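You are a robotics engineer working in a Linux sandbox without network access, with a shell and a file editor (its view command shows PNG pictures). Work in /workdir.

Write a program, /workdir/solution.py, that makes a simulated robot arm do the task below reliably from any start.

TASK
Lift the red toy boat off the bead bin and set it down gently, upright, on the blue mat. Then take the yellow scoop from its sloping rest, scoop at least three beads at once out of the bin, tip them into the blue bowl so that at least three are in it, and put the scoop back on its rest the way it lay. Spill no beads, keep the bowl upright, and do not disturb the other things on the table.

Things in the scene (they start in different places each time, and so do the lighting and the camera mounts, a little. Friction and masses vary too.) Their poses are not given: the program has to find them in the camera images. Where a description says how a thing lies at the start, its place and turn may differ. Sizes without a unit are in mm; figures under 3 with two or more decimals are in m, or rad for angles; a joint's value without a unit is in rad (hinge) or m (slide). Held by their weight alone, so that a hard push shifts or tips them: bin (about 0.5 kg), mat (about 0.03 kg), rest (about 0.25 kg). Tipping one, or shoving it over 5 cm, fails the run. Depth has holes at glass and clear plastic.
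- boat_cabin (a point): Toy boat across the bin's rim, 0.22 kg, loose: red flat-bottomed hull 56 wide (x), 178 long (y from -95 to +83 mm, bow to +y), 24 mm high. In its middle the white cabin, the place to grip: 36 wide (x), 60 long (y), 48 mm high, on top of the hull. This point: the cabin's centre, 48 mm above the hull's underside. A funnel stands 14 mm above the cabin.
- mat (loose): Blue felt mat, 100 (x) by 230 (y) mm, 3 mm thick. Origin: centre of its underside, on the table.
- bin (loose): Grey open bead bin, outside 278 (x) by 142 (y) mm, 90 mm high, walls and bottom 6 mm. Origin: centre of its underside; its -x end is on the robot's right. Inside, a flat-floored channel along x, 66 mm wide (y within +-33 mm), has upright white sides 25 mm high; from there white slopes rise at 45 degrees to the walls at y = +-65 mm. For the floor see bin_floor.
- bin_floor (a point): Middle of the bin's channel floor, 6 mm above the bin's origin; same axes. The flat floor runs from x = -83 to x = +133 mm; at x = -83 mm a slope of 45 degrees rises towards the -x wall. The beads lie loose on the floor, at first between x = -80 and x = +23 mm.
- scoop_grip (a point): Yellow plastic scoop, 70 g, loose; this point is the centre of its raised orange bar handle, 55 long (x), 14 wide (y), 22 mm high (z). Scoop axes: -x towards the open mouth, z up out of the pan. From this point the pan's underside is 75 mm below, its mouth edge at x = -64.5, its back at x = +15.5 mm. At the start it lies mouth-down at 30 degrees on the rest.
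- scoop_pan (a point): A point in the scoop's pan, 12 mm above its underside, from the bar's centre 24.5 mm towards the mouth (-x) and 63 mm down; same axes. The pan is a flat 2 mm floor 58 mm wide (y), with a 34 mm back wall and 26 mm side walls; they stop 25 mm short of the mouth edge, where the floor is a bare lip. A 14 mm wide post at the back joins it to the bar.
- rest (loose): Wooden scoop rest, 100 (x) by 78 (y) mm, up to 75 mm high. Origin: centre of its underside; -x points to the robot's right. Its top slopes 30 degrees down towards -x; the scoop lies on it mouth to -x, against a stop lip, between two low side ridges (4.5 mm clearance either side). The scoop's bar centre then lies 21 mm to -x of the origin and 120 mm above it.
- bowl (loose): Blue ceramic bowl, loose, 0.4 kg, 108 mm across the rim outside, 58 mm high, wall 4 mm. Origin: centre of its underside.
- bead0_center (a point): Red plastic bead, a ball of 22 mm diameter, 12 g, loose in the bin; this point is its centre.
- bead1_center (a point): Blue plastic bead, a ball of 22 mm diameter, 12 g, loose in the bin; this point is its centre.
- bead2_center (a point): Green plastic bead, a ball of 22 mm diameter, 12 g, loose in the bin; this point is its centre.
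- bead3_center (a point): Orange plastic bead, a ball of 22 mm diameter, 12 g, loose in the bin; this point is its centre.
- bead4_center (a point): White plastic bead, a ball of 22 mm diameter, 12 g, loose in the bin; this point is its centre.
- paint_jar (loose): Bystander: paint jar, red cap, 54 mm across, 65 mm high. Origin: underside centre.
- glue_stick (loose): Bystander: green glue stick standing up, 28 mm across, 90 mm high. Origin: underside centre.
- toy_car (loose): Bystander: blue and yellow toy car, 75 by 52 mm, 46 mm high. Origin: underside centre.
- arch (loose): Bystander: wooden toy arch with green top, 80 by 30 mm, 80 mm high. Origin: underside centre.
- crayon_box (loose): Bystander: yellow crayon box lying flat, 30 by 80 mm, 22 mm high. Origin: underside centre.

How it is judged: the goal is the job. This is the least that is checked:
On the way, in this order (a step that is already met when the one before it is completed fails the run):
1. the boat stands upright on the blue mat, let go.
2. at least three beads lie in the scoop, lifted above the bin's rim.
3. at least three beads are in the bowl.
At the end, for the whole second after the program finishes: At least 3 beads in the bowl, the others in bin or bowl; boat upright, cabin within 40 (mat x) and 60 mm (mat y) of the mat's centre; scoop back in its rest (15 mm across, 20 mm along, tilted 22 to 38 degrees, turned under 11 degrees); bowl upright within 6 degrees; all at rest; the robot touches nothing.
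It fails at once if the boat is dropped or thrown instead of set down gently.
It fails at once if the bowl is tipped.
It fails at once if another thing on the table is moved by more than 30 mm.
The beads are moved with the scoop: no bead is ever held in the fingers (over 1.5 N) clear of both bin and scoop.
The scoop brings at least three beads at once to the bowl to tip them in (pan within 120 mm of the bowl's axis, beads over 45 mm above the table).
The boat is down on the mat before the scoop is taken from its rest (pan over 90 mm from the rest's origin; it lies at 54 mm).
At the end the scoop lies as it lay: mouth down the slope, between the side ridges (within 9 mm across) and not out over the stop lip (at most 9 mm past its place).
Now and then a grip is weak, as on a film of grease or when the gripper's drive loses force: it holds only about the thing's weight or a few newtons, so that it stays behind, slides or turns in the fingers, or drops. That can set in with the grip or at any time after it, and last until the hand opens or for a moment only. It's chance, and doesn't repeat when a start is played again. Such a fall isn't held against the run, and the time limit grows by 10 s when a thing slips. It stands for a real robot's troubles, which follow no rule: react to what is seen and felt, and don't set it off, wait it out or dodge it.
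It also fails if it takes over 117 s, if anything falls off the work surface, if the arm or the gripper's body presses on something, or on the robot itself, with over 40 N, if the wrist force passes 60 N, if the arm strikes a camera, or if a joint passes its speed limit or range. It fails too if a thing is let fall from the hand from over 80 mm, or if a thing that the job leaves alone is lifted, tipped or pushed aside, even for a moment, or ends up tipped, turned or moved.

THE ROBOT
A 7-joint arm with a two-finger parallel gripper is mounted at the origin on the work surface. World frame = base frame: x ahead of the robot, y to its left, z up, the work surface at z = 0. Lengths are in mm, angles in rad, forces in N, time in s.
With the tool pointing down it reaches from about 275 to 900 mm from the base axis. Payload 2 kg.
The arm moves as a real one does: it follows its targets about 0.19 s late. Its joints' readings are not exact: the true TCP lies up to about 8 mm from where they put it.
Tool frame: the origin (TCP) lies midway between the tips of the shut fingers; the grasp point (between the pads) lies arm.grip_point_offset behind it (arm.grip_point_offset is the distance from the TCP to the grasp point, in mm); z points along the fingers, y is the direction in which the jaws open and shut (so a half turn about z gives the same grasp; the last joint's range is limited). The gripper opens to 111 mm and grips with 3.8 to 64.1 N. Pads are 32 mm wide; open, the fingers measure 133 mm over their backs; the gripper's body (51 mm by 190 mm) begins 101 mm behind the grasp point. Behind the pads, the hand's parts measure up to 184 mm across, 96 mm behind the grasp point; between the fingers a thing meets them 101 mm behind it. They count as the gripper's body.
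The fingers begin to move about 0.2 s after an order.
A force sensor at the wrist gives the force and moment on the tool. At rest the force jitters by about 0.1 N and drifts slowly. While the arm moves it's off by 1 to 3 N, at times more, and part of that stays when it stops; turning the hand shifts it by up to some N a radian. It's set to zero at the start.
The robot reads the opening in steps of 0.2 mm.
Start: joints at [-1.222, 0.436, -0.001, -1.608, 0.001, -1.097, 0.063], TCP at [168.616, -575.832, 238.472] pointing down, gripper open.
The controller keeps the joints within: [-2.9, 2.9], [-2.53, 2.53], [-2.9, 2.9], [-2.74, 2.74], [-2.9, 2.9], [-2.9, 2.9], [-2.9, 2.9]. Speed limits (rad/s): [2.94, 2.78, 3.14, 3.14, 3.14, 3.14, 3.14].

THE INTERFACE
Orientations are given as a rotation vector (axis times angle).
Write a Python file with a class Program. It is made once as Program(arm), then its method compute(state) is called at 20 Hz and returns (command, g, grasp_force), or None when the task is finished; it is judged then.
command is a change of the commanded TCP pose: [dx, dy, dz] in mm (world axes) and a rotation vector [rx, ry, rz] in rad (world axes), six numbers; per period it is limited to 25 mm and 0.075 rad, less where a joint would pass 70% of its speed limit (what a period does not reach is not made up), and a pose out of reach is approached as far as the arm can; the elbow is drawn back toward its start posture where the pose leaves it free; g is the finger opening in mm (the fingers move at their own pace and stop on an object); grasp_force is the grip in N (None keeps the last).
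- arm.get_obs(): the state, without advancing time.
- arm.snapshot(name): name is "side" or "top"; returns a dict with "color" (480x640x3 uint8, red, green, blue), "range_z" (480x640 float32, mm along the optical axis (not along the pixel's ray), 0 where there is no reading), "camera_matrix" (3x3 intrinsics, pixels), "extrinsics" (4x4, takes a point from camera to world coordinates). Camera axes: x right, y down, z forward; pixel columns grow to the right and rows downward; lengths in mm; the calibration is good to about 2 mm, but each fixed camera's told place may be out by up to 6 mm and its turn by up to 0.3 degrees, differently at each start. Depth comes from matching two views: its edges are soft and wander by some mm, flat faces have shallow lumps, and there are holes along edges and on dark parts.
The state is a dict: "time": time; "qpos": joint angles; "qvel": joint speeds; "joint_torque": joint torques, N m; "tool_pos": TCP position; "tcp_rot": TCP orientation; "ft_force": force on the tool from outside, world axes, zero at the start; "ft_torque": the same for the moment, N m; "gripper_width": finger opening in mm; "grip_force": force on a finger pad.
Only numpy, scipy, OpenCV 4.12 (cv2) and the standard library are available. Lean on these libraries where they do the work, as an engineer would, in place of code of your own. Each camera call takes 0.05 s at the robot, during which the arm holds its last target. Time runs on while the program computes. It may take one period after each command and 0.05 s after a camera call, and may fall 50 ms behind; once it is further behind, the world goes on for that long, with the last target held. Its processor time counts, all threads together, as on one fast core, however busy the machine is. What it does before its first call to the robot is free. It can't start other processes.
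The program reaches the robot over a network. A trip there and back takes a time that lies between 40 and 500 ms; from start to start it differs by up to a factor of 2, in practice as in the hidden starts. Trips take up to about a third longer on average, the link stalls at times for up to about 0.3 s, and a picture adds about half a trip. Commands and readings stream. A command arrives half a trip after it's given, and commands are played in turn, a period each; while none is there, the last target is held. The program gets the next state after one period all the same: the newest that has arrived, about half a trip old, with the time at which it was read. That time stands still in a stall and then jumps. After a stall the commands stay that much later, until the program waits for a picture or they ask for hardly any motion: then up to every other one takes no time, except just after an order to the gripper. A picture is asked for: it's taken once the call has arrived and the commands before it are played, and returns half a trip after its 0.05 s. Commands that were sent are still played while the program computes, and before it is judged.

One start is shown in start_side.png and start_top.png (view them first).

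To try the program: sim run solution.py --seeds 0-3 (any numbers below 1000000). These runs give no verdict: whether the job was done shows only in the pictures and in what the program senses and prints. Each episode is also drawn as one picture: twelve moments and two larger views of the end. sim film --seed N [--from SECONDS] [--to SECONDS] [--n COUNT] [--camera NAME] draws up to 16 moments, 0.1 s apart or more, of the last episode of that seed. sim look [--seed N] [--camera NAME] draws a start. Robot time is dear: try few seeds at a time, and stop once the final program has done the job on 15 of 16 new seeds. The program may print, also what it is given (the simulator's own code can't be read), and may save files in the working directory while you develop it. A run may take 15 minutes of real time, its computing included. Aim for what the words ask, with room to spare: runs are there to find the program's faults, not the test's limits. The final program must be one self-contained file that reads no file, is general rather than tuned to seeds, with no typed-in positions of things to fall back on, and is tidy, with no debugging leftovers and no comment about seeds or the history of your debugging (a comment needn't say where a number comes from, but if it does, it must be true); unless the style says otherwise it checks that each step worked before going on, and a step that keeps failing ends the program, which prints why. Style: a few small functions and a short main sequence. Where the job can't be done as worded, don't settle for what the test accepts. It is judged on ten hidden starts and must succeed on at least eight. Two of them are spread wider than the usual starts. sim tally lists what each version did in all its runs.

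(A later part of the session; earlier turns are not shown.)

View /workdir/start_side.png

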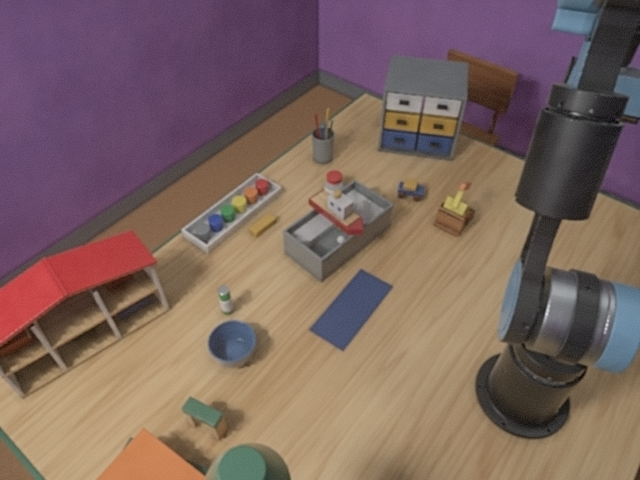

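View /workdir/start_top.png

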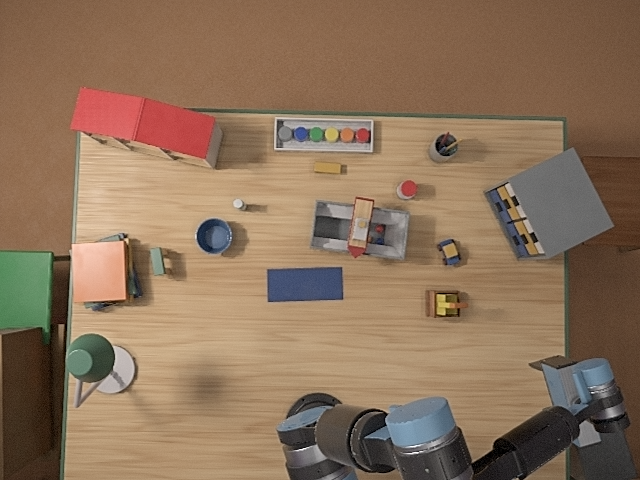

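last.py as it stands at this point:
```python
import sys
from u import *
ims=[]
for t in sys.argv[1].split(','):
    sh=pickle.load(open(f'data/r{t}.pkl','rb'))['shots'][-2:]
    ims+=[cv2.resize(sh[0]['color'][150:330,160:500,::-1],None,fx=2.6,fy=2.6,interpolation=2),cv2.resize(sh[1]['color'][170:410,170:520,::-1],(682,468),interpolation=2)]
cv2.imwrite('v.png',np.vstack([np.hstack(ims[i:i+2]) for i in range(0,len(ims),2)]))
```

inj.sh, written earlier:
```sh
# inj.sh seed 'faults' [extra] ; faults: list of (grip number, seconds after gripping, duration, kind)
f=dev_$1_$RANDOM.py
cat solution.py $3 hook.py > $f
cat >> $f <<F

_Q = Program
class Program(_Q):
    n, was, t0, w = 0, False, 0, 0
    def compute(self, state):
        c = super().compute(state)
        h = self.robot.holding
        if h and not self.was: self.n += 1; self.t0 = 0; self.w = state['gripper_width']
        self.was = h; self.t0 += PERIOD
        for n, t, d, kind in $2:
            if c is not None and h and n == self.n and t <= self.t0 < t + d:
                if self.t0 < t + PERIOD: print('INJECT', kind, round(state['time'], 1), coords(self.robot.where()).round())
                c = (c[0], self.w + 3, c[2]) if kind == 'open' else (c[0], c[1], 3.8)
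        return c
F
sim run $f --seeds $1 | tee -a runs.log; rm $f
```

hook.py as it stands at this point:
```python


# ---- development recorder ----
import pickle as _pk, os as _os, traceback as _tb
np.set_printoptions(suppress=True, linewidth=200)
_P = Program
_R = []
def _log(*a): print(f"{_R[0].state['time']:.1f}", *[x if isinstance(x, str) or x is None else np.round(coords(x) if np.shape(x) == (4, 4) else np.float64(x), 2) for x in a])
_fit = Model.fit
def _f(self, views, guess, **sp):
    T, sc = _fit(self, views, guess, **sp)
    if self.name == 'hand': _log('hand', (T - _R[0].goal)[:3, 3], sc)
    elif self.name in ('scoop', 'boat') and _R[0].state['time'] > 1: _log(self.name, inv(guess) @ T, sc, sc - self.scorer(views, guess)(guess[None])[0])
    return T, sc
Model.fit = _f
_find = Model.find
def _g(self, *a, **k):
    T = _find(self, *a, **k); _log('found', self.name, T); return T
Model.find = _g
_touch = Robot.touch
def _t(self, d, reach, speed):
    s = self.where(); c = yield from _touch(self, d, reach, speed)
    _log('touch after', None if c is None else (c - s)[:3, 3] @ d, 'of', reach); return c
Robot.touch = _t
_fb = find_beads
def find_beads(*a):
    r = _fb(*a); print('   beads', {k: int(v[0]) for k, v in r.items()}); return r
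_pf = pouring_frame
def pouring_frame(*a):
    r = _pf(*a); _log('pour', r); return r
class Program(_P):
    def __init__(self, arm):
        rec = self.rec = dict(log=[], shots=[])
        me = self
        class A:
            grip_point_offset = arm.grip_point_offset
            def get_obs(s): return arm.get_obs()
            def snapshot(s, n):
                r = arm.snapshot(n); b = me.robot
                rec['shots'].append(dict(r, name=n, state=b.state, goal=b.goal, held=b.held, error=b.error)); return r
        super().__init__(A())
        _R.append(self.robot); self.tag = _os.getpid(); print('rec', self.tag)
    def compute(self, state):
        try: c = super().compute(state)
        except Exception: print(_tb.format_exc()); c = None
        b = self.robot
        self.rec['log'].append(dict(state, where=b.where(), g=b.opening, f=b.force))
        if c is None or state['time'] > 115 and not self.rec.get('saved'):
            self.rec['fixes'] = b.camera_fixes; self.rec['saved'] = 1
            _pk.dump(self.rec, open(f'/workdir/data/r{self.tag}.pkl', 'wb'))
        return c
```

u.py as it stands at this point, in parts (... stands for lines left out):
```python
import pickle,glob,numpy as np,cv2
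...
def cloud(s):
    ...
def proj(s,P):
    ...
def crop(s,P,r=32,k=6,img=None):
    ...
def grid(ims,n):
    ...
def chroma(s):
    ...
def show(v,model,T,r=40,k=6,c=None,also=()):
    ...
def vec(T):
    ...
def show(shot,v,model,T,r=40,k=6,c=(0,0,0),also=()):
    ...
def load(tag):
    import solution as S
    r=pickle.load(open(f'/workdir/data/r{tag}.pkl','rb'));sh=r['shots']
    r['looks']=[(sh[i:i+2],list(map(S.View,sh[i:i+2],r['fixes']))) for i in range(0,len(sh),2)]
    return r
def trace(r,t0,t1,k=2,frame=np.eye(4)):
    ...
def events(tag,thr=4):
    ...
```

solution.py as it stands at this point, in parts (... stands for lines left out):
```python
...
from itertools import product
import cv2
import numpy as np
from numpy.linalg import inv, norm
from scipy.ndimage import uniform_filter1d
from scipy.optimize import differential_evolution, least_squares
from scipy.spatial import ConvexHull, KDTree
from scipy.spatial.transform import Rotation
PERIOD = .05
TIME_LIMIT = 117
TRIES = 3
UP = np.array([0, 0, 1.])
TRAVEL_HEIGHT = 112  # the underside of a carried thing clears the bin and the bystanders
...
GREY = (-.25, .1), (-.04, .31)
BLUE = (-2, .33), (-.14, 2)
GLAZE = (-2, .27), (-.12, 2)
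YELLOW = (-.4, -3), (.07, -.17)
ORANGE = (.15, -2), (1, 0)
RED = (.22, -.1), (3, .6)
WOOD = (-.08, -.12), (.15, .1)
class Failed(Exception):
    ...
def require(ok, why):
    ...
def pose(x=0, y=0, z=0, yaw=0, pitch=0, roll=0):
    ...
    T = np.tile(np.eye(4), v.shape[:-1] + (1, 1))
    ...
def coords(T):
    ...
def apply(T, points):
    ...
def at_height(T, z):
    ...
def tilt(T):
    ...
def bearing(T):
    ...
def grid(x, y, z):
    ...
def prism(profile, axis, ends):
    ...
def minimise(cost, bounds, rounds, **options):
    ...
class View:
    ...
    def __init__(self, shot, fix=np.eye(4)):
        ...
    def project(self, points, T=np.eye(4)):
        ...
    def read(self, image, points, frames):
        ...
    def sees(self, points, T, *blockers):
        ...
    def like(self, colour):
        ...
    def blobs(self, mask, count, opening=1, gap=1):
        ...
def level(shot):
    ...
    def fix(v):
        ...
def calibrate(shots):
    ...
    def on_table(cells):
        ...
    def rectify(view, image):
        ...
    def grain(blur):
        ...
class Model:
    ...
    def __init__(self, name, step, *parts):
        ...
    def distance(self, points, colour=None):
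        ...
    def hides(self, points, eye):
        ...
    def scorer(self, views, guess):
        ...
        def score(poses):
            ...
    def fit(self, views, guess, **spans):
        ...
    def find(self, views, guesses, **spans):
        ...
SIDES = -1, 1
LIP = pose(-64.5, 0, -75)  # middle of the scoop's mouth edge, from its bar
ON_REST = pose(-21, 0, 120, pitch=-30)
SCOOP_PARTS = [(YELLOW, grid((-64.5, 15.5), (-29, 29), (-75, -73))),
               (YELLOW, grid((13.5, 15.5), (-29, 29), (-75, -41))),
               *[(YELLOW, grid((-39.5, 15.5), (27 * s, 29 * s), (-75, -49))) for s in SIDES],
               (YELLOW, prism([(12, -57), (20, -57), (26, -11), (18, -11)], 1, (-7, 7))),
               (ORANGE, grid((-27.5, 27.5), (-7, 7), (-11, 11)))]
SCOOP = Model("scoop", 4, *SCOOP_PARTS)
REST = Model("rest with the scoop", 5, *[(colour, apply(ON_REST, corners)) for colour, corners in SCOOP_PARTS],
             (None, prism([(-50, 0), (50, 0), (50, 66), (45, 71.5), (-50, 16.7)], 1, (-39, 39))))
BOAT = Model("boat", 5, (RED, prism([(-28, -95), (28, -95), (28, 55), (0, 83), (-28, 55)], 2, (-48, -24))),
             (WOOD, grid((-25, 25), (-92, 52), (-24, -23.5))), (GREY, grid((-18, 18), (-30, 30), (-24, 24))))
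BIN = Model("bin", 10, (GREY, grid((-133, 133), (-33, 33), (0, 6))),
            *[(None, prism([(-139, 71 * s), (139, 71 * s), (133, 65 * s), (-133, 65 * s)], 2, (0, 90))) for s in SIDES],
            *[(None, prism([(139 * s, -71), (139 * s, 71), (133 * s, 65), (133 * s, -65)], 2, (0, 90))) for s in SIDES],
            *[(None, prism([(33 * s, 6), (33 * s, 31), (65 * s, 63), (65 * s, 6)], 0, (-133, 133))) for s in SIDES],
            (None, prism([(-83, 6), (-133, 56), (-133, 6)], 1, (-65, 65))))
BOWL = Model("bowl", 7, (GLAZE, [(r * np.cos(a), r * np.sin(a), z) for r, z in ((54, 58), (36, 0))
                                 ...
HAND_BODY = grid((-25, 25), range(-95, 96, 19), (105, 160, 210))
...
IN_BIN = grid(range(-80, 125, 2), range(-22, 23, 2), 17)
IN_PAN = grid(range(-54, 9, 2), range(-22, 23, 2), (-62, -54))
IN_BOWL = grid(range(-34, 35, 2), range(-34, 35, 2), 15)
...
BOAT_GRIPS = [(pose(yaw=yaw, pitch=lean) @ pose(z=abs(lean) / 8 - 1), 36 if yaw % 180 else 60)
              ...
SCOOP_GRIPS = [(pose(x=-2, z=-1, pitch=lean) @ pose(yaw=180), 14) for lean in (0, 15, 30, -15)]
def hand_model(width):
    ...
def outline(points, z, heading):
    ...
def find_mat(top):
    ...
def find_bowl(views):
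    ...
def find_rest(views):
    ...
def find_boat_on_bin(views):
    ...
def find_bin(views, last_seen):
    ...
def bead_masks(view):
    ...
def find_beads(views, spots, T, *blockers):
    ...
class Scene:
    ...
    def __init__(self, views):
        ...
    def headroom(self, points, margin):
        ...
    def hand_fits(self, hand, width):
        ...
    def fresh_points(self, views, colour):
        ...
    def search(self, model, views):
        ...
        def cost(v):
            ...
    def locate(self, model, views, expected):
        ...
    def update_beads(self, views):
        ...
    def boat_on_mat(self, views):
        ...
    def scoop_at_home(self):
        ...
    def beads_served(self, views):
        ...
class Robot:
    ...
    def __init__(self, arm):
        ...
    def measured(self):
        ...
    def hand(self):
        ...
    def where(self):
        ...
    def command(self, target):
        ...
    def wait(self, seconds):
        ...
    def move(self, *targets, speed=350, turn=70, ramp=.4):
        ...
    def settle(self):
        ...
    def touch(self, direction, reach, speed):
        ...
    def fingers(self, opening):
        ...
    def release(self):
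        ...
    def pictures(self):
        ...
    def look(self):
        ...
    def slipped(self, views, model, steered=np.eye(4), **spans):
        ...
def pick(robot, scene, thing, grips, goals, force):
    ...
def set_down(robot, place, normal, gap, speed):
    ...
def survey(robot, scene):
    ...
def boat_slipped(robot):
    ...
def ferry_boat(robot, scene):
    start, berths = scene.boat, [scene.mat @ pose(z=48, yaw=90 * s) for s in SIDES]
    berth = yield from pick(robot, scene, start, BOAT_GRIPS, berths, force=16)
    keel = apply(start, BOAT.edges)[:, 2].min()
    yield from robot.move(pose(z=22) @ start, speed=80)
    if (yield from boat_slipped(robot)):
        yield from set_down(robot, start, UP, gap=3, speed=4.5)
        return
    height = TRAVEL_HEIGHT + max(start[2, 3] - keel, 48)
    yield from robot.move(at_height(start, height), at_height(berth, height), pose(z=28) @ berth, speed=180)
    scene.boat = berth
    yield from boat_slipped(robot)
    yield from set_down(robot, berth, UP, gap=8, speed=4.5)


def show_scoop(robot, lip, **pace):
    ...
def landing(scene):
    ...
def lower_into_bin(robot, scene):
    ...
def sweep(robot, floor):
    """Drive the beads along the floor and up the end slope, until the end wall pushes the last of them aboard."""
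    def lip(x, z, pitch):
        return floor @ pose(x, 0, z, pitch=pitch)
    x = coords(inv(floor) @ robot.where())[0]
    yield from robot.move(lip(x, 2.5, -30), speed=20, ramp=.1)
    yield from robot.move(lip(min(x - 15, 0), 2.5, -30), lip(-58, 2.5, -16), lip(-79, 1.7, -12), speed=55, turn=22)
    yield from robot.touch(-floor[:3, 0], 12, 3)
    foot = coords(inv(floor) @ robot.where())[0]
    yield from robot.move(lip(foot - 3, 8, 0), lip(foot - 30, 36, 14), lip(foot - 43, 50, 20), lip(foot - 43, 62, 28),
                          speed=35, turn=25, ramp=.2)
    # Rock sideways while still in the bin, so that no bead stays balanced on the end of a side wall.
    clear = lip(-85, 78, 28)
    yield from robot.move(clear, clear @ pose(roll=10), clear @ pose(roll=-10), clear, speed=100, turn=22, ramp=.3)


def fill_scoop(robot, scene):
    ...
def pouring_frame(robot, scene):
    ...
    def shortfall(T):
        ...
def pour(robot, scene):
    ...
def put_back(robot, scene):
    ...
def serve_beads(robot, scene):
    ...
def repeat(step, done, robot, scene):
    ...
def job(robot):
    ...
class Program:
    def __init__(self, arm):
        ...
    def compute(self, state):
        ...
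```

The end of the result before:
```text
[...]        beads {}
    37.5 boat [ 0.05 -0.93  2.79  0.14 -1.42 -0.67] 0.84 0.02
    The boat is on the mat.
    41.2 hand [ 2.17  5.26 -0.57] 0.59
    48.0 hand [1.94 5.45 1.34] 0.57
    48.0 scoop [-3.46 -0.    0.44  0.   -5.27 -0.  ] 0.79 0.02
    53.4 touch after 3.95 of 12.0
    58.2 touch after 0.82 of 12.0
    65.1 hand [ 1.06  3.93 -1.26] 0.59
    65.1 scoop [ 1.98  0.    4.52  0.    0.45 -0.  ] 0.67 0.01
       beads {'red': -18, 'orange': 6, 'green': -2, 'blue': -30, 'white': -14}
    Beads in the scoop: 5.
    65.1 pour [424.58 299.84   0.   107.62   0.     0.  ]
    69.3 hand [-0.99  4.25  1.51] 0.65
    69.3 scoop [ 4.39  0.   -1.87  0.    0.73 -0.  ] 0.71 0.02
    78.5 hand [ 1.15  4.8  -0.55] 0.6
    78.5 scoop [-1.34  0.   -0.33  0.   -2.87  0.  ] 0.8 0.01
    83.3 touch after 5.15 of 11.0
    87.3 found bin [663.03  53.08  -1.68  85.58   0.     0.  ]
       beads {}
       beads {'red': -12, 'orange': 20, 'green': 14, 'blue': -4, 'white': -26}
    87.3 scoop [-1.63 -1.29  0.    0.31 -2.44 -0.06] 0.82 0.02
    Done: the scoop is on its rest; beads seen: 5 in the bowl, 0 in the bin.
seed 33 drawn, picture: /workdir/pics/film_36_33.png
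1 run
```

```bash
cd /workdir && sed -i "s/rec\['shots'\].append(dict(r, name=n,/rec['shots'].append(dict(r, range_z=np.float16(r['range_z']), name=n,/" hook.py && sed -i "s/^    r\['looks'\]=/    for s in sh: s['range_z']=np.float32(s['range_z'])\n    r['looks']=/" u.py && python -c "
from u import *
for t in (2138,2143,2133): events(t,5)
r=load(2143)
trace(r,25,30,2)
"
```

```text
  2138 12.2-12.8 [-1.1  0.7 -5.1] [425. -85. 147.   8.   0.   0.]
  2138 13.1-13.5 [-0.2 -0.6 -5.2] [421. -88.  79.   6.   0.   0.]
  2138 17.8-18.6 [-4.8  2.  22.8] [421. -88.  56. -84.   0.   0.]
  2138 49.2-50.0 [-0.9 -2.  14.5] [583.  60.   8.  89. -30.   0.]
  2138 81.0-81.8 [ 0.2 -4.6  7.7] [ 486. -366.  121.  -96.   30.   -0.]
  2143 3.1-3.5 [-2.2  2.7 -3.7] [ 510. -136.  222.  -14.    0.    0.]
  2143 16.0-17.3 [-2.2  1.3 21.9] [426. -65.  58. -89.   0.   0.]
  2143 49.2-50.1 [-1.  -2.  12.8] [601.  12.   6.  87. -30.   0.]
  2143 80.4-81.1 [ 0.4 -3.8  5.7] [ 493. -344.  120.  -88.   30.    0.]
  2133 8.8-9.3 [-2.9 -0.6  4.6] [665.  59. 154.  86.   0.   0.]
  2133 24.8-25.2 [-0.1  0.8  5.2] [496. -31.  64.  12.   4.  -0.]
  2133 34.0-34.6 [-0.7  3.4 14.6] [433. -56.  53. -95.   0.   0.]
  2133 53.3-54.2 [-1.4 -1.6 13.1] [666. 102.   9.  86. -30.   0.]
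  2133 57.5-58.9 [0.1 3.4 7. ] [656. -30.  12.  86.  -5.  -0.]
  2133 83.3-84.0 [ 0.8 -3.9  7.9] [ 496. -378.  119.  -83.   30.   -0.]
25.08 [ 495.56 -378.37  162.16  -88.     30.     -0.  ] [-0.29 -0.21 -0.25] [-0.55 -0.02 -0.  ] 48.1 0.0
25.21 [ 495.36 -375.85  158.62  -88.     30.     -0.  ] [-0.32  0.13  0.  ] [-0.55 -0.02 -0.  ] 48.1 0.0
25.32 [ 495.04 -371.91  153.05  -88.     30.     -0.  ] [-0.36 -0.01 -0.21] [-0.56 -0.02 -0.01] 48.1 0.0
25.41 [ 494.6  -366.52  145.46  -88.     30.     -0.  ] [-0.39 -0.07 -0.12] [-0.56 -0.02 -0.  ] 48.1 0.0
25.49 [ 494.07 -360.06  136.35  -88.     30.     -0.  ] [-0.17  0.03 -0.22] [-0.56 -0.01 -0.01] 48.1 0.0
25.60 [ 493.64 -354.68  128.76  -88.     30.     -0.  ] [-0.43  0.22 -0.18] [-0.56 -0.02 -0.  ] 48.1 0.0
25.68 [ 493.31 -350.73  123.19  -88.     30.     -0.  ] [-0.18 -0.34 -0.19] [-0.57 -0.02 -0.01] 48.1 0.0
25.79 [ 493.11 -348.22  119.65  -88.     30.     -0.  ] [ 0.3  -0.56  0.64] [-0.56 -0.02 -0.01] 48.1 0.0
25.92 [ 493.02 -347.14  118.13  -88.     30.     -0.  ] [ 0.3  -0.74  0.5 ] [-0.57 -0.01 -0.  ] 48.1 0.0
26.01 [ 493.02 -347.14  118.13  -88.     30.     -0.  ] [-1.11 -0.55 -0.32] [-0.56 -0.01  0.01] 48.1 0.0
26.11 [ 493.02 -347.14  118.13  -88.     30.     -0.  ] [ 0.1  -0.45 -0.41] [-0.56 -0.01  0.  ] 48.1 0.0
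26.22 [ 493.02 -347.14  118.13  -88.     30.     -0.  ] [-0.63  0.61  0.48] [-0.55 -0.02 -0.01] 48.1 0.0
26.26 [ 493.02 -347.14  118.13  -88.     30.     -0.  ] [ 0.44 -0.53 -1.29] [-0.55 -0.02 -0.  ] 48.1 0.0
26.39 [ 493.02 -347.14  118.13  -88.     30.     -0.  ] [-0.45 -0.06 -0.55] [-0.55 -0.02 -0.  ] 48.1 0.0
26.50 [ 493.02 -347.14  118.13  -88.     30.     -0.  ] [ 0.33  0.34 -0.11] [-0.56 -0.03 -0.  ] 48.1 0.0
26.62 [ 493.02 -347.14  118.13  -88.     30.     -0.  ] [ 0.5  -0.03  0.27] [-0.57 -0.01 -0.  ] 48.1 0.0
26.72 [ 493.02 -347.14  118.13  -88.     30.     -0.  ] [-0.09 -0.26  0.09] [-0.57 -0.02  0.  ] 48.1 0.0
26.81 [ 493.02 -347.14  118.13  -88.     30.     -0.  ] [ 0.09 -0.01 -0.15] [-0.57 -0.02  0.  ] 40.1 0.0
26.90 [ 493.02 -347.14  118.13  -88.     30.     -0.  ] [-0.13 -0.17  0.11] [-0.57 -0.02  0.  ] 16.7 0.0
26.97 [ 493.02 -347.14  118.13  -88.     30.     -0.  ] [ 0.16 -0.14 -1.13] [-0.62 -0.03 -0.02] 13.9 45.0
27.12 [ 493.62 -364.26   23.62   92.    -30.      0.  ] [-0.04 -0.27 -1.19] [-0.67 -0.02  0.  ] 13.9 45.0
27.21 [ 493.62 -364.26   27.75   92.    -30.      0.  ] [-0.14 -0.35 -0.73] [-0.67 -0.03 -0.01] 13.9 45.0
27.29 [ 493.62 -364.26   35.19   92.    -30.      0.  ] [-0.26 -0.11 -0.9 ] [-0.66 -0.02 -0.01] 13.9 45.0
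27.41 [ 493.62 -364.26   45.92   92.    -30.      0.  ] [-0.19 -0.2  -0.97] [-0.67 -0.02 -0.  ] 13.9 45.0
27.50 [ 493.62 -364.26   59.97   92.    -30.      0.  ] [-0.03 -0.05 -0.66] [-0.66 -0.01 -0.  ] 13.9 3.8
27.54 [ 493.62 -364.26   74.83   92.    -30.      0.  ] [-0.07 -0.16 -0.94] [-0.67 -0.02 -0.  ] 13.9 3.8
27.54 [ 493.62 -364.26   88.87   92.    -30.      0.  ] [-0.07 -0.16 -0.94] [-0.67 -0.02 -0.  ] 13.9 3.8
27.82 [ 493.62 -364.26   99.61   92.    -30.      0.  ] [-0.87  0.23 -1.56] [-0.6  -0.08 -0.02] 13.9 3.8
27.92 [ 493.62 -364.26  107.04   92.    -30.      0.  ] [-0.57 -0.47 -0.09] [-0.55  0.03  0.02] 13.9 3.8
27.99 [ 493.62 -364.26  111.17   92.    -30.      0.  ] [ 0.18 -0.58  0.39] [-0.55 -0.01 -0.  ] 10.2 0.0
28.12 [ 493.02 -347.14  206.51  -88.     30.      0.  ] [ 0.38 -0.68 -1.17] [-0.57 -0.02 -0.  ] 0.7 0.0
28.22 [ 493.02 -347.14  206.51  -88.     30.      0.  ] [ 0.01 -0.48 -1.01] [-0.57 -0.03  0.  ] 0.5 0.0
28.27 [ 493.02 -347.14  206.51  -88.     30.      0.  ] [-0.81  0.42 -1.11] [-0.55 -0.02 -0.01] 0.5 0.0
28.41 [ 493.02 -347.14  206.51  -88.     30.      0.  ] [-1.45  0.62  0.77] [-0.53 -0.02 -0.  ] 0.5 0.0
28.50 [ 493.02 -347.14  206.51  -88.     30.      0.  ] [0.54 0.58 0.21] [-0.54 -0.02  0.  ] 0.5 0.0
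28.62 [ 493.02 -347.14  206.51  -88.     30.      0.  ] [-0.01 -0.38  0.21] [-0.54 -0.02 -0.  ] 0.5 0.0
28.71 [ 493.02 -347.14  206.51  -88.     30.      0.  ] [ 0.27 -0.05 -0.63] [-0.54 -0.02  0.01] 3.7 0.0
28.75 [ 493.02 -347.14  206.51  -88.     30.      0.  ] [ 0.29 -0.12 -0.17] [-0.55 -0.02  0.  ] 12.2 0.0
28.75 [ 493.02 -347.14  206.51  -88.     30.      0.  ] [ 0.29 -0.12 -0.17] [-0.55 -0.02  0.  ] 12.2 0.0
29.00 [ 493.02 -347.14  206.51  -88.     30.      0.  ] [-0.08 -0.21 -0.36] [-0.56 -0.02 -0.01] 49.6 0.0
29.11 [ 493.02 -347.14  206.51  -88.     30.      0.  ] [-0.27 -0.22 -0.16] [-0.55 -0.02 -0.01] 50.0 0.0
29.18 [ 493.08 -348.81  209.4   -88.     30.      0.  ] [-0.04 -0.45 -0.21] [-0.55 -0.03 -0.  ] 50.0 0.0
29.30 [ 493.22 -352.7   216.13  -88.     30.      0.  ] [ 0.06 -0.27 -0.3 ] [-0.55 -0.02  0.  ] 50.0 0.0
29.38 [ 493.41 -358.25  225.75  -88.     30.      0.  ] [-0.03 -0.34 -0.29] [-0.56 -0.01 -0.  ] 50.0 0.0
29.44 [ 493.6  -363.8   235.38  -88.     30.      0.  ] [-0.26 -0.11 -0.12] [-0.56 -0.02 -0.  ] 50.0 0.0
29.62 [ 493.78 -368.8   244.04  -88.     30.      0.  ] [-0.14 -0.07  0.14] [-0.56 -0.02 -0.  ] 50.0 0.0
29.72 [ 493.88 -371.57  248.85  -88.     30.      0.  ] [-0.23 -0.03 -0.02] [-0.56 -0.02 -0.  ] 50.0 0.0
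29.80 [ 493.9  -372.13  249.81  -88.     30.      0.  ] [ 0.13 -0.08 -0.64] [-0.57 -0.03 -0.01] 50.0 0.0
29.92 [ 490.03 -367.19  251.37  -88.04   29.33    0.  ] [-0.04 -0.27 -0.5 ] [-0.55 -0.01  0.  ] 50.0 0.0
```

```bash
cd /workdir && python - <<'E'
s=open('solution.py').read()
a=s.index("    yield from robot.move(lip(x, 2.5, -30), speed=20, ramp=.1)");b=s.index("    # Rock sideways")
s=s[:a]+'''    yield from robot.move(lip(x, 3, -30), speed=20, ramp=.1)
    yield from robot.move(lip(min(x - 15, 0), 3, -30), lip(-58, 3, -16), speed=55, turn=22)
    yield from robot.move(lip(-83, 3, -10), lip(-89, 9, 0), lip(-116, 36, 14), lip(-130, 50, 20), lip(-130, 62, 28),
                          speed=30, turn=22, ramp=.2)
'''+s[b:]
s=s.replace("gap=8, speed=4.5","gap=11, speed=5").replace("gap=3, speed=4.5","gap=3, speed=5")
open('solution.py','w').write(s)
E
(bash inj.sh 34 "[(2,10.5,0.8,'open')]" > o1 2>&1 &
bash inj.sh 35 "[(2,3,99,'weak')]" > o2 2>&1 &
bash inj.sh 36 "[(2,25.5,0.8,'open')]" > o3 2>&1 &
bash inj.sh 37 "[(2,5.2,0.8,'open')]" > o4 2>&1 & wait); cat o1 o2 o3 o4 | grep -v " hand "
```

```text
seed 34: ran (49.96 s, 1.95 s of it while the program computed)
  peaks (forces smoothed over 0.04 s; joint_speed as a share of its limit): {'wrist_N': 23.05, 'joint_speed': 0.4}
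  printed:
    rec 11715
    0.0 found bowl [559.07 376.03   0.     0.     0.     0.  ]
    0.0 found boat [617.16 136.9  138.   102.03   0.     0.  ]
    0.0 found rest with the scoop [ 633.41 -273.15    0.    104.73    0.      0.  ]
    9.7 boat [-0.32 -0.56  0.07  0.    0.    0.03] 0.8 0.0
    14.1 boat [-0.13  5.28  8.96  0.    0.   -2.34] 0.74 0.02
    19.4 touch after 10.57 of 18.0
    23.5 found bin [618.72 140.1    2.9   92.92   0.     0.  ]
       beads {'red': -64, 'orange': -30, 'green': -30, 'blue': -62, 'white': 2}
       beads {}
    23.5 boat [-0.13  3.23  2.51  0.19 -2.42 -3.84] 0.76 0.03
    The boat is on the mat.
    34.2 scoop [-0.96 -0.    2.61 -0.   -5.17 -0.  ] 0.73 0.03
    42.2 touch after 12.22 of 12.0
    INJECT open 42.2 [616. 190.   3.  93. -30.   0.]
    serve_beads: it slipped out of the fingers.
    Stopped: the bin is not to be found.
seed 34 drawn, picture: /workdir/pics/film_42_34.png
1 run
seed 35: ran (92.38 s, 3.17 s of it while the program computed)
  peaks (forces smoothed over 0.04 s; joint_speed as a share of its limit): {'wrist_N': 21.86, 'joint_speed': 0.39}
  printed:
    rec 11718
    0.0 found bowl [407.87 219.01   0.     0.     0.     0.  ]
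    0.0 found boat [635.2  -77.21 138.   108.01   0.     0.  ]
    0.0 found rest with the scoop [ 445.03 -343.3     0.     81.13    0.      0.  ]
    8.9 boat [-2.65 -1.59 -3.9  -0.    0.   -0.53] 0.75 0.0
    12.9 boat [ 0.23  2.37 -2.26 -0.    0.    0.34] 0.82 0.03
    16.8 touch after 6.6 of 18.0
    20.7 found bin [626.2  -54.2   -2.39  98.19   0.     0.  ]
       beads {'red': -66, 'orange': -31, 'green': -32, 'blue': -68, 'white': 6}
       beads {}
    20.7 boat [ 0.62  4.35  1.53  0.25  0.19 -3.36] 0.79 0.01
    The boat is on the mat.
    INJECT weak 29.6 [619.  -5. 110.  98. -30.  -0.]
    29.8 scoop [-1.72 -0.   -0.08 -0.   -1.72 -0.  ] 0.77 0.0
    34.8 touch after 4.65 of 12.0
    45.8 scoop [  0.16   0.     3.06   0.   -30.83  -0.  ] 0.72 0.17
    The scoop has moved in the fingers.
       beads {'white': -54}
    Beads in the scoop: 1.
    Putting the scoop back for a new grip: the scoop turned in the fingers while scooping.
    52.0 scoop [-3.06 -0.   -9.93  0.   -0.12  0.  ] 0.81 0.1
    The scoop has moved in the fingers.
    55.9 touch after 3.3 of 11.0
    59.4 found bin [625.6  -54.68  -1.26  97.93   0.     0.  ]
       beads {'orange': 91, 'white': 59}
       beads {}
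    59.4 scoop [-2.29  0.67  0.89  0.73 -1.66 -0.58] 0.79 0.01
    Putting the scoop back for a new grip: the scoop cannot get behind three beads.
    66.9 scoop [ 0.59  0.    0.72  0.   -0.65  0.  ] 0.81 0.0
    71.1 touch after 4.64 of 11.0
    74.8 found bin [625.65 -54.96  -0.33  98.15   0.     0.  ]
       beads {'orange': 92, 'white': 60}
       beads {}
    74.8 scoop [-1.93 -2.37  1.    1.43 -1.77  0.39] 0.8 0.02
    Putting the scoop back for a new grip: the scoop cannot get behind three beads.
    82.4 scoop [ 0.25  0.    1.12  0.   -0.77 -0.  ] 0.8 0.0
    86.5 touch after 4.7 of 11.0
    90.1 found bin [625.34 -54.87   0.15  98.09   0.     0.  ]
       beads {'orange': 90, 'white': 59}
       beads {}
    90.1 scoop [-3.17  0.55  0.41  2.23 -1.7  -0.09] 0.79 0.02
    Stopped: serve_beads did not work in 3 tries.
seed 35 drawn, picture: /workdir/pics/film_41_35.png
1 run
seed 36: ran (68.87 s, 5.92 s of it while the program computed)
  peaks (forces smoothed over 0.04 s; joint_speed as a share of its limit): {'wrist_N': 20.22, 'joint_speed': 0.52}
  printed:
    rec 11710
    0.0 found bowl [ 448.66 -275.11    0.      0.      0.      0.  ]
    0.0 found boat [606.91 -90.7  138.    96.88   0.     0.  ]
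    0.0 found rest with the scoop [527.13 308.89   0.    85.42   0.     0.  ]
    9.1 boat [-2.34 -1.22 -1.16 -0.    0.   -0.11] 0.78 0.0
    13.1 boat [-0.36  4.64  5.77  0.    0.    1.52] 0.75 0.02
    17.6 touch after 8.17 of 18.0
    21.3 found bin [604.51 -99.81  -0.17  88.34   0.     0.  ]
       beads {'red': -67, 'orange': -32, 'green': -26, 'blue': -66, 'white': 8}
       beads {}
    21.3 boat [ 0.65  5.52  4.86  0.39 -0.97 -3.13] 0.76 0.02
    The boat is on the mat.
    30.5 scoop [-0.68  0.    2.19  0.   -2.7   0.  ] 0.77 0.01
    36.6 touch after 6.29 of 12.0
    47.8 scoop [ 1.08  0.    6.01  0.   -0.61 -0.  ] 0.57 0.02
       beads {'red': -30, 'green': -2, 'white': 2}
    Beads in the scoop: 3.
    47.8 pour [ 448.66 -275.11    0.     90.      0.      0.  ]
    50.8 scoop [-7.7   0.   -2.86 -0.   -6.97 -0.  ] 0.64 0.0
    INJECT open 55.8 [ 449. -275.   52.   90.  -33.    0.]
    serve_beads: it slipped out of the fingers.
    59.7 found bin [ 604.65 -100.04    1.36   88.62    0.      0.  ]
       beads {}
       beads {'orange': -8}
    59.7 scoop [18.91 11.05 -1.36 -1.2   9.08 -1.61] 0.34 0.1
    59.7 scoop [17.84 -0.72 -1.78 -1.46 13.64  0.02] 0.35 0.03
    59.7 scoop [-13.81  -0.34 -10.13  14.96   8.14 -11.67] 0.78 0.1
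    59.7 scoop [  0.49   4.04  -7.32  14.69  13.47 -11.78] 0.79 0.12
    59.7 scoop [ 5.4   3.68 13.09 12.65  4.69  1.33] 0.74 0.14
    59.7 found scoop [ 441.2  -304.61   38.02  107.41   62.08 -159.91]
    serve_beads: there is no safe grip on it as it lies.
    62.7 found bin [ 604.87 -100.33    0.98   88.6     0.      0.  ]
       beads {}
       beads {'orange': -8}
    62.7 scoop [18.05 10.96 -2.99  0.44  9.23 -5.78] 0.33 0.1
    62.7 scoop [ 10.59  -5.28 -15.22   1.94   9.47  -2.81] 0.39 0.05
    62.7 scoop [  0.04   2.01  -3.41 -13.29   4.79   4.33] 0.84 0.16
    62.7 scoop [  1.13   8.39  -3.71  14.19 -13.54  -8.64] 0.72 0.08
    62.7 scoop [-0.5  -4.29  0.1  14.97  8.16  7.28] 0.71 0.03
    62.7 found scoop [ 439.22 -309.43   47.59   86.12   80.01 -177.56]
    serve_beads: there is no safe grip on it as it lies.
    65.2 found bin [604.85 -99.87   1.1   88.6    0.     0.  ]
       beads {}
       beads {'orange': -6}
    65.2 scoop [16.88 10.07 -4.09  1.76  8.86 -5.64] 0.33 0.09
    65.2 scoop [ 17.03  -0.81 -16.03  -2.5   14.47  -6.52] 0.37 0.03
    65.2 scoop [17.57 -4.84 -6.29  5.85 16.9   8.51] 0.8 0.09
    65.2 scoop [17.51 -4.13 -6.9   2.83 14.92  5.51] 0.8 0.08
    65.2 scoop [  0.83  15.68  -5.82  14.5   17.41 -12.38] 0.73 0.07
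    65.2 found scoop [ 439.52 -305.78   72.18   95.4   -74.97  -12.06]
    Stopped: serve_beads did not work in 3 tries.
seed 36 drawn, picture: /workdir/pics/film_39_36.png
1 run
seed 37: ran (100.47 s, 4.33 s of it while the program computed)
  peaks (forces smoothed over 0.04 s; joint_speed as a share of its limit): {'wrist_N': 13.78, 'joint_speed': 0.51}
  printed:
    rec 11711
    0.0 found bowl [ 413.57 -213.56    0.      0.      0.      0.  ]
    0.0 found boat [ 596.03 -108.71  138.     83.77    0.      0.  ]
    0.0 found rest with the scoop [610.78 200.89   0.    84.74   0.     0.  ]
    8.1 boat [-2.45 -1.72 -1.34 -0.    0.    0.09] 0.82 0.02
    11.7 boat [ 1.26  2.35  4.11 -0.    0.    0.74] 0.79 0.03
    16.4 touch after 11.61 of 18.0
    20.0 found bin [593.29 -94.51   2.34  93.91   0.     0.  ]
       beads {'red': -68, 'orange': -32, 'green': -26, 'blue': -58, 'white': 4}
       beads {}
    20.0 boat [ 1.94  1.86 -1.15  0.82 -0.73  2.18] 0.83 0.04
    The boat is on the mat.
    28.4 scoop [-3.6   0.   -1.27  0.   -4.01  0.  ] 0.81 0.01
    INJECT open 31.9 [590. -45.  13.  94. -30.   0.]
    serve_beads: it slipped out of the fingers.
    37.1 found bin [593.1  -94.06   3.16  94.17   0.     0.  ]
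       beads {'red': -70, 'orange': -28, 'green': -27, 'blue': -60, 'white': 4}
       beads {}
    37.1 scoop [ 9.02 14.84  0.1   5.21  0.01 -9.3 ] 0.29 0.02
    37.1 scoop [ 17.48  16.19   0.15   2.7   10.42 -14.32] 0.33 0.04
    37.1 scoop [-9.42 -1.6  14.11 -7.06 13.46 -1.9 ] 0.63 0.14
    37.1 scoop [-7.16  2.19 14.44 -4.43 13.97 -6.95] 0.63 0.18
    37.1 scoop [-8.01 -0.74 14.16 -7.59 14.17 -3.61] 0.63 0.15
    37.1 found scoop [581.72   9.48 100.6   90.15  22.52  -1.81]
    46.2 found bin [593.3  -94.47   2.82  93.98   0.     0.  ]
       beads {'red': -70, 'orange': -32, 'green': -26, 'blue': -59, 'white': 4}
       beads {}
    49.8 scoop [  7.77  -0.   -13.23  -0.   -24.73   0.  ] 0.69 0.18
    The scoop has moved in the fingers.
    52.2 scoop [-5.75 -0.   -1.8  -0.    0.02 -0.  ] 0.72 0.03
    57.3 touch after 3.78 of 12.0
    69.4 scoop [ 10.12   0.    -7.89  -0.   -22.35  -0.  ] 0.75 0.13
    The scoop has moved in the fingers.
       beads {'orange': -16}
    Beads in the scoop: 1.
    Putting the scoop back for a new grip: the scoop turned in the fingers while scooping.
    75.8 scoop [  5.38   0.   -13.08  -0.   -18.11   0.  ] 0.74 0.18
    The scoop has moved in the fingers.
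    78.5 touch after 0.21 of 11.0
    82.1 found bin [592.72 -97.25   3.02  94.03   0.     0.  ]
       beads {'red': 52, 'green': 24, 'blue': 98, 'white': 49}
       beads {}
    82.1 scoop [-1.8   1.29 -0.81  3.76 -2.82  0.21] 0.82 0.03
    Putting the scoop back for a new grip: the scoop cannot get behind three beads.
    89.9 scoop [-2.47  0.   -1.6   0.   -1.61  0.  ] 0.81 0.01
    94.1 touch after 4.77 of 11.0
    97.9 found bin [592.84 -97.34   2.58  94.12   0.     0.  ]
       beads {'red': 52, 'green': 24, 'blue': 100, 'white': 48}
       beads {}
    97.9 scoop [-0.14  1.01 -0.23  3.88 -1.85  0.52] 0.82 0.02
    Stopped: serve_beads did not work in 3 tries.
seed 37 drawn, picture: /workdir/pics/film_40_37.png
1 run
```

```bash
cd /workdir && python last.py 11715,11718,11710,11711; python -c "
from u import *
for t in (11715,11718,11710,11711): events(t,5.5)"; grep " hand " o1
```

View /workdir/v.png

```text
  11715 19.4-20.1 [-3.8  3.9 23. ] [404. 126.  50. -89.   0.   0.]
  11718 16.8-17.5 [-3.6  3.6 21.7] [457.  -1.  54. -93.   0.   0.]
  11718 50.5-50.9 [-5.2  0.2 -2.4] [ 441. -377.  112.   81.  -30.    0.]
  11718 60.9-61.3 [-3.2  2.6  4.8] [ 419. -364.  224.  -97.   27.    1.]
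  11718 71.1-71.7 [-1.2 -3.7  6.1] [ 442. -362.  120.  -99.   30.   -0.]
  11718 86.5-87.2 [-0.8 -3.4  5.8] [ 442. -361.  120.  -99.   30.   -0.]
  11710 17.6-18.2 [-2.6  5.2 21.5] [428.  -4.  53. -91.   0.   0.]
  11710 27.1-27.6 [-1.2 -1.2  6.3] [525. 287. 118. -95.  30.  -0.]
  11710 36.6-37.6 [-1.7 -1.1 12.9] [606. -54.   8.  88. -30.   0.]
  11711 16.4-17.1 [-1.   4.5 13.6] [430.   9.  49. -87.   0.   0.]
  11711 57.2-58.0 [ 0.   3.  10.3] [590. -48.  13.  94. -30.   0.]
  11711 63.2-63.6 [0.8 5.2 2.7] [ 602. -222.   58.   94.   19.    0.]
  11711 73.9-74.3 [ 1.4 -2.5  4.9] [607.  79. 116.  87. -18.   0.]
  11711 78.7-79.2 [-1.6 -1.4  7.8] [605. 138. 133. -95.  30.   0.]
  11711 87.6-88.4 [-0.7 -1.7  8.2] [610. 165.  31.  89. -33.  -2.]
  11711 94.1-94.8 [-0.9 -3.7  6.3] [609. 183. 119. -95.  30.  -0.]
    5.3 hand [-4.13  3.63  1.72] 0.47
    9.7 hand [-4.25  3.24  2.09] 0.46
    14.1 hand [-2.11  3.32 -0.44] 0.52
    27.3 hand [-3.72  4.46  0.65] 0.54
    34.2 hand [-2.91  3.   -1.72] 0.55
```

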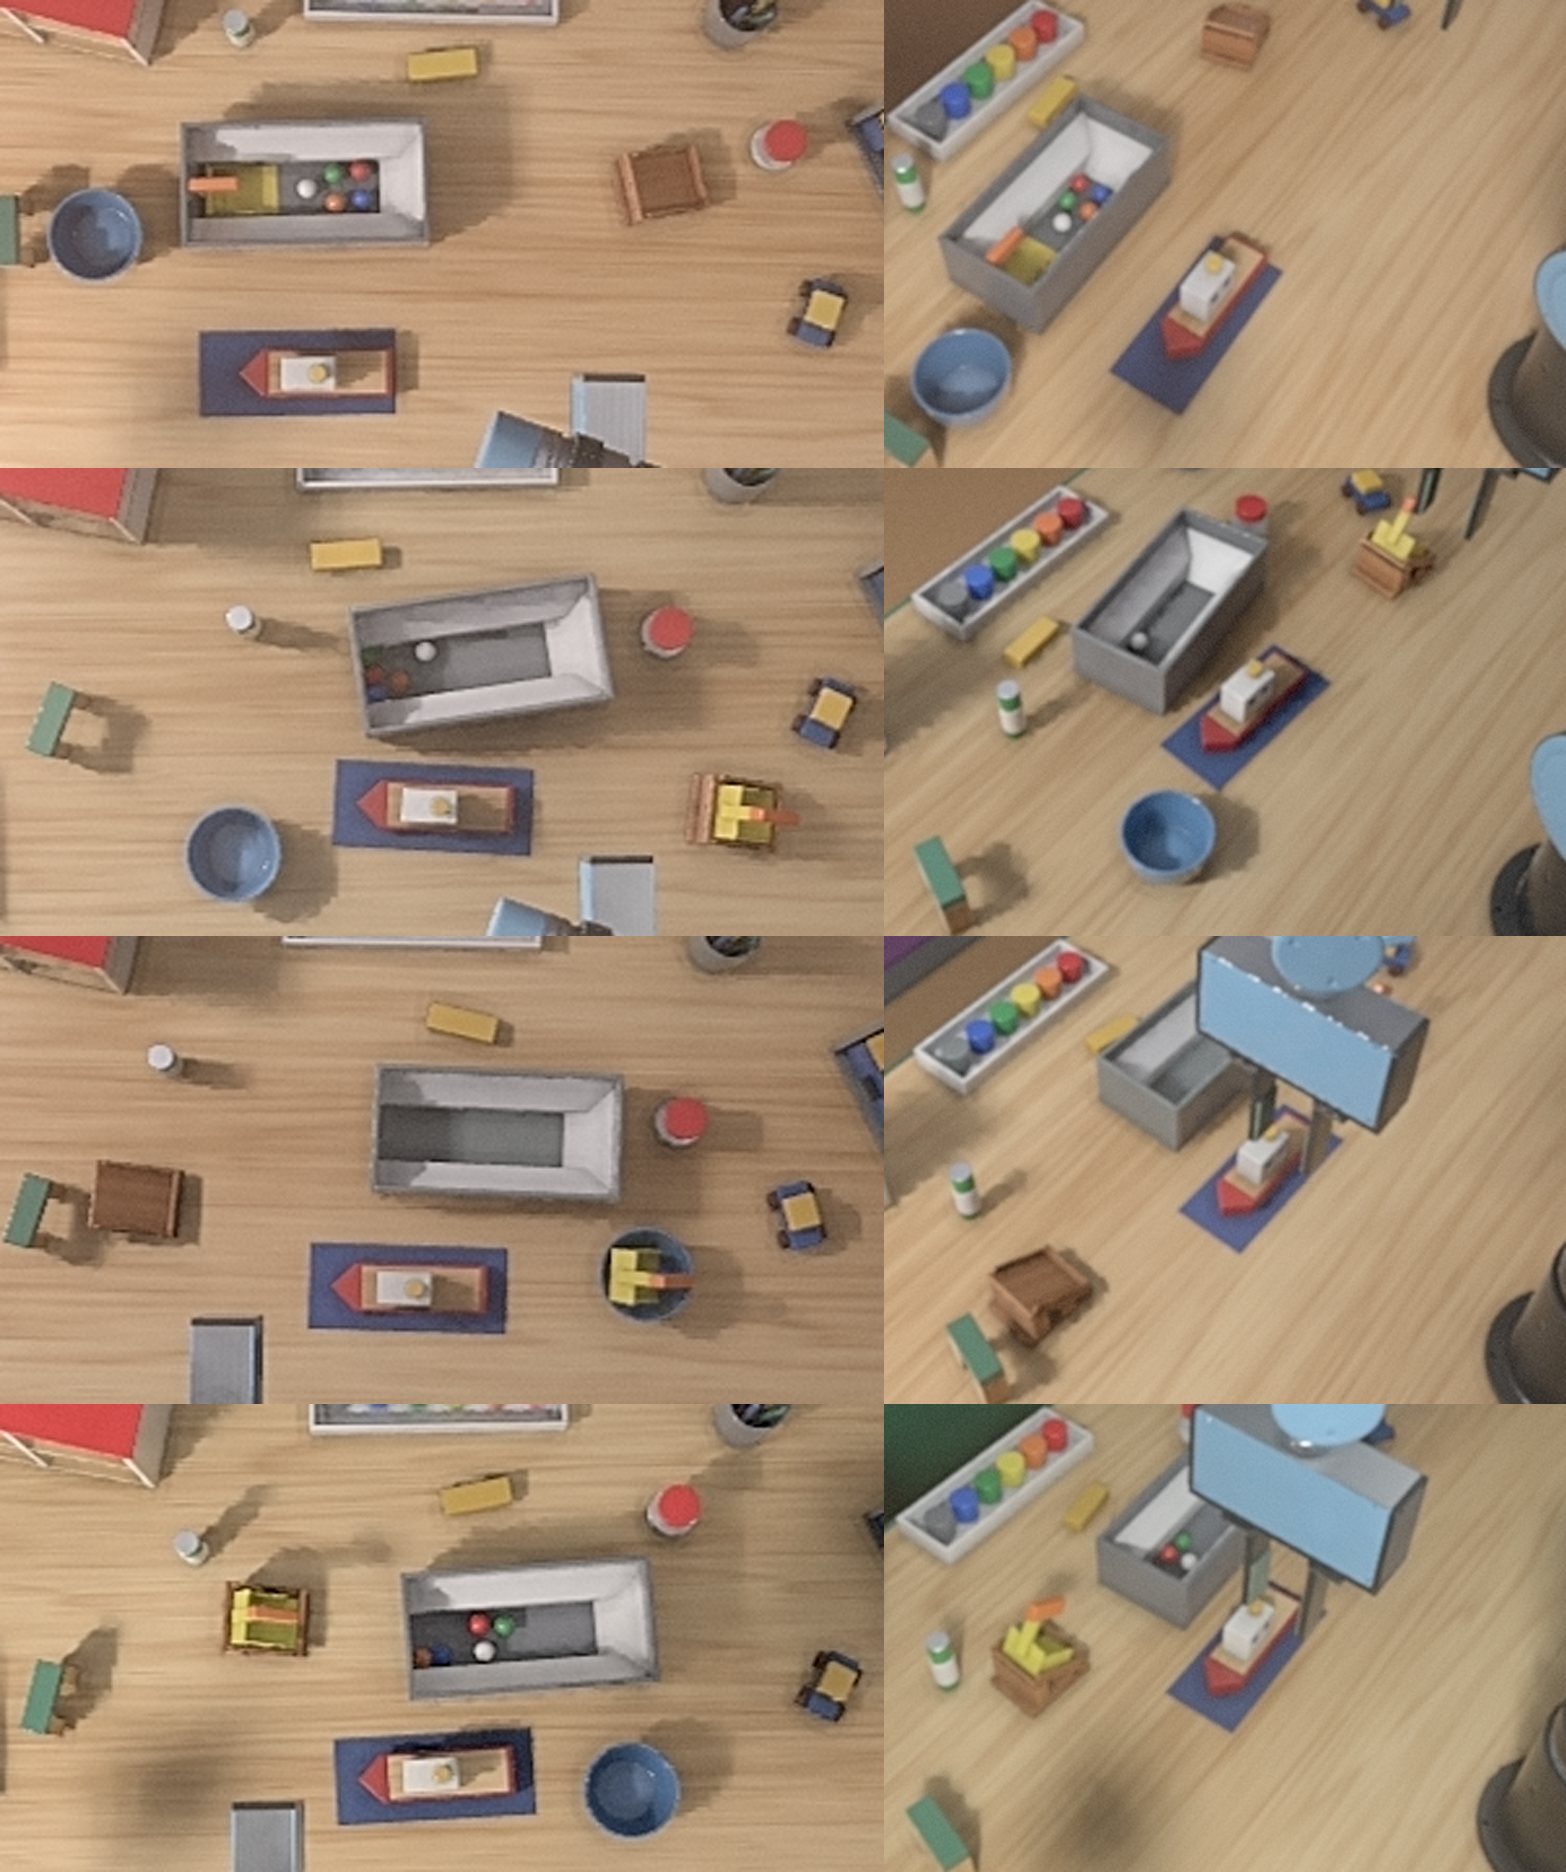

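```bash
cd /workdir && cat t5.py; cat > b7.py <<'E'
from u import *
import solution as S,glob
from multiprocessing import Pool
cv2.setNumThreads(1)
def go(f):
    tag=int(f[6:-4])
    try: r=load(tag)
    except Exception as e: return
    out=[]
    def find(self,views,guesses,**sp):
        fits=sorted([self.fit(views,g,**sp) for g in guesses],key=lambda f:-f[1]);out.append(f"{self.name[:4]} "+' '.join(f'{f[1]:.2f}' for f in fits[:3]));return fits[0][0]
    S.Model.find=find
    V=r['looks'][0][1];sc=S.Scene(V);sc.update_beads(r['looks'][-1][1])
    b=V[0].blobs(V[0].like(S.BLUE)&(V[0].z<18),1,opening=5)[0]
    return tag,out,np.round(cv2.minAreaRect(b[:,:2].copy())[1])
for x in Pool(4).map(go,sorted(glob.glob('data/r*.pkl'))): print(x)
E
OMP_NUM_THREADS=1 python b7.py
```

```text
from u import *
import solution as S,time
from solution import *
ims=[]
for t in (20293,20301,20290,20295):
    r=load(t);sh,V=r['looks'][-1];sc=Scene(r['looks'][0][1]);sc.update_beads(V);print(coords(sc.bin))
    for m,e,G,goals in ((BOAT,sc.boat,BOAT_GRIPS,[sc.mat @ pose(z=48, yaw=90 * s) for s in SIDES]),(SCOOP,sc.home,SCOOP_GRIPS,[sc.home])):
        t0=time.process_time();T=sc.locate(m,V,e)
        ch=next(((coords(T@g).round(),w,coords(go@g).round()) for (g,w),go in product(G,goals) if all(sc.hand_fits(X@g,w) for X in (T,go))),None)
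        print(t,m.name,coords(T),m.scorer(V,T)(T[None]),round(time.process_time()-t0,2),ch)
        ims+=[show(s,v,m,T,42,5,(0,0,-25)) for s,v in zip(sh,V)]
cv2.imwrite('v.png',grid(ims,4)) if 0 else cv2.imwrite('v.png',__import__('u').grid(ims,4))
for d in D:
    shots=[d['top0'],d['side0']];t=time.process_time();V=list(map(S.View,shots,S.calibrate(shots)));sc=S.Scene(V);t=time.process_time()-t
    class R: held=inv(SCOOP_GRIPS[0][0])@LIP
    print(round(t,2),[sc.hand_fits(sc.home@g,w) for g,w in SCOOP_GRIPS],sc.hand_fits(sc.boat@BOAT_GRIPS[0][0],36),sc.hand_fits(sc.mat@pose(z=48,yaw=-90)@BOAT_GRIPS[0][0],36),coords(pouring_frame(R,sc))[:4],round(bearing(sc.bowl)),coords(sc.locate(SCOOP,V,sc.home)@inv(sc.home))[3:])
(10171, ['bowl 0.89 0.89 0.89', 'boat 0.81 0.67 0.51', 'rest 0.78 0.54 0.42', 'bin 0.79 0.79'], array([226.,  94.]))
(10173, ['bowl 0.87 0.87 0.63', 'boat 0.80 0.67 0.49', 'rest 0.82 0.52 0.46', 'bin 0.81 0.81'], array([ 95., 225.]))
(10174, ['bowl 0.86 0.86 0.65', 'boat 0.83 0.67 0.48', 'rest 0.79 0.50 0.40', 'bin 0.84 0.84'], array([225.,  95.]))
(11710, ['bowl 0.83 0.83 0.61', 'boat 0.76 0.60 0.46', 'rest 0.75 0.47 0.39', 'bin 0.80 0.80'], array([220.,  91.]))
(11711, ['bowl 0.87 0.87 0.87', 'boat 0.79 0.65 0.46', 'rest 0.76 0.40 0.37', 'bin 0.75 0.75'], array([ 93., 220.]))
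(11715, ['bowl 0.81 0.81 0.58', 'boat 0.77 0.62 0.51', 'rest 0.69 0.48 0.35', 'bin 0.59 0.59'], array([ 85., 211.]))
(11718, ['bowl 0.84 0.84 0.63', 'boat 0.75 0.59 0.48', 'rest 0.75 0.51 0.39', 'bin 0.75 0.75'], array([219.,  90.]))
(15323, ['bowl 0.88 0.88 0.88', 'boat 0.80 0.64 0.46', 'rest 0.72 0.39', 'bin 0.81 0.81'], array([ 92., 222.]))
(15324, ['bowl 0.85 0.85 0.65', 'boat 0.80 0.65 0.47', 'rest 0.78 0.51 0.38', 'bin 0.81 0.81'], array([ 95., 224.]))
(15325, ['bowl 0.88 0.88 0.62', 'boat 0.78 0.63 0.54', 'rest 0.76 0.57 0.49', 'bin 0.83 0.83'], array([225.,  95.]))
(20290, ['bowl 0.83 0.83 0.60', 'boat 0.77 0.63 0.47', 'rest 0.75 0.36 0.31', 'bin 0.73 0.73'], array([224.,  95.]))
(20293, ['bowl 0.83 0.83 0.65', 'boat 0.78 0.64 0.52', 'rest 0.77 0.53 0.37', 'bin 0.76 0.76'], array([222.,  94.]))
(20295, ['bowl 0.89 0.89 0.65', 'boat 0.78 0.63 0.54', 'rest 0.76 0.50 0.41', 'bin 0.64 0.64'], array([226.,  96.]))
(20301, ['bowl 0.86 0.86 0.86', 'boat 0.76 0.61 0.47', 'rest 0.69 0.51 0.42', 'bin 0.68 0.68'], array([ 92., 220.]))
(2133, ['bowl 0.89 0.89 0.89', 'boat 0.79 0.65 0.53', 'rest 0.78 0.52 0.42', 'bin 0.80 0.80'], array([225.,  95.]))
None
(2138, ['bowl 0.90 0.90 0.90', 'boat 0.80 0.65 0.49', 'rest 0.80 0.60 0.48', 'bin 0.83 0.83'], array([ 94., 224.]))
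(2143, ['bowl 0.86 0.86 0.62', 'boat 0.77 0.62 0.45', 'rest 0.80 0.48 0.40', 'bin 0.79 0.79'], array([ 94., 224.]))
(31201, ['bowl 0.87 0.87 0.63', 'boat 0.80 0.67 0.49', 'rest 0.82 0.52 0.46', 'bin 0.87 0.87'], array([ 95., 225.]))
(31203, ['bowl 0.89 0.89 0.89', 'boat 0.81 0.67 0.51', 'rest 0.78 0.54 0.42', 'bin 0.80 0.79'], array([226.,  94.]))
(5964, ['bowl 0.87 0.87 0.63', 'boat 0.80 0.67 0.49', 'rest 0.82 0.52 0.46', 'bin 0.81 0.81'], array([ 95., 225.]))
(5965, ['bowl 0.89 0.89 0.89', 'boat 0.81 0.67 0.51', 'rest 0.78 0.54 0.42', 'bin 0.77 0.77'], array([226.,  94.]))
(8864, ['bowl 0.87 0.87 0.63', 'boat 0.80 0.67 0.49', 'rest 0.82 0.52 0.46', 'bin 0.81 0.81'], array([ 95., 225.]))
```

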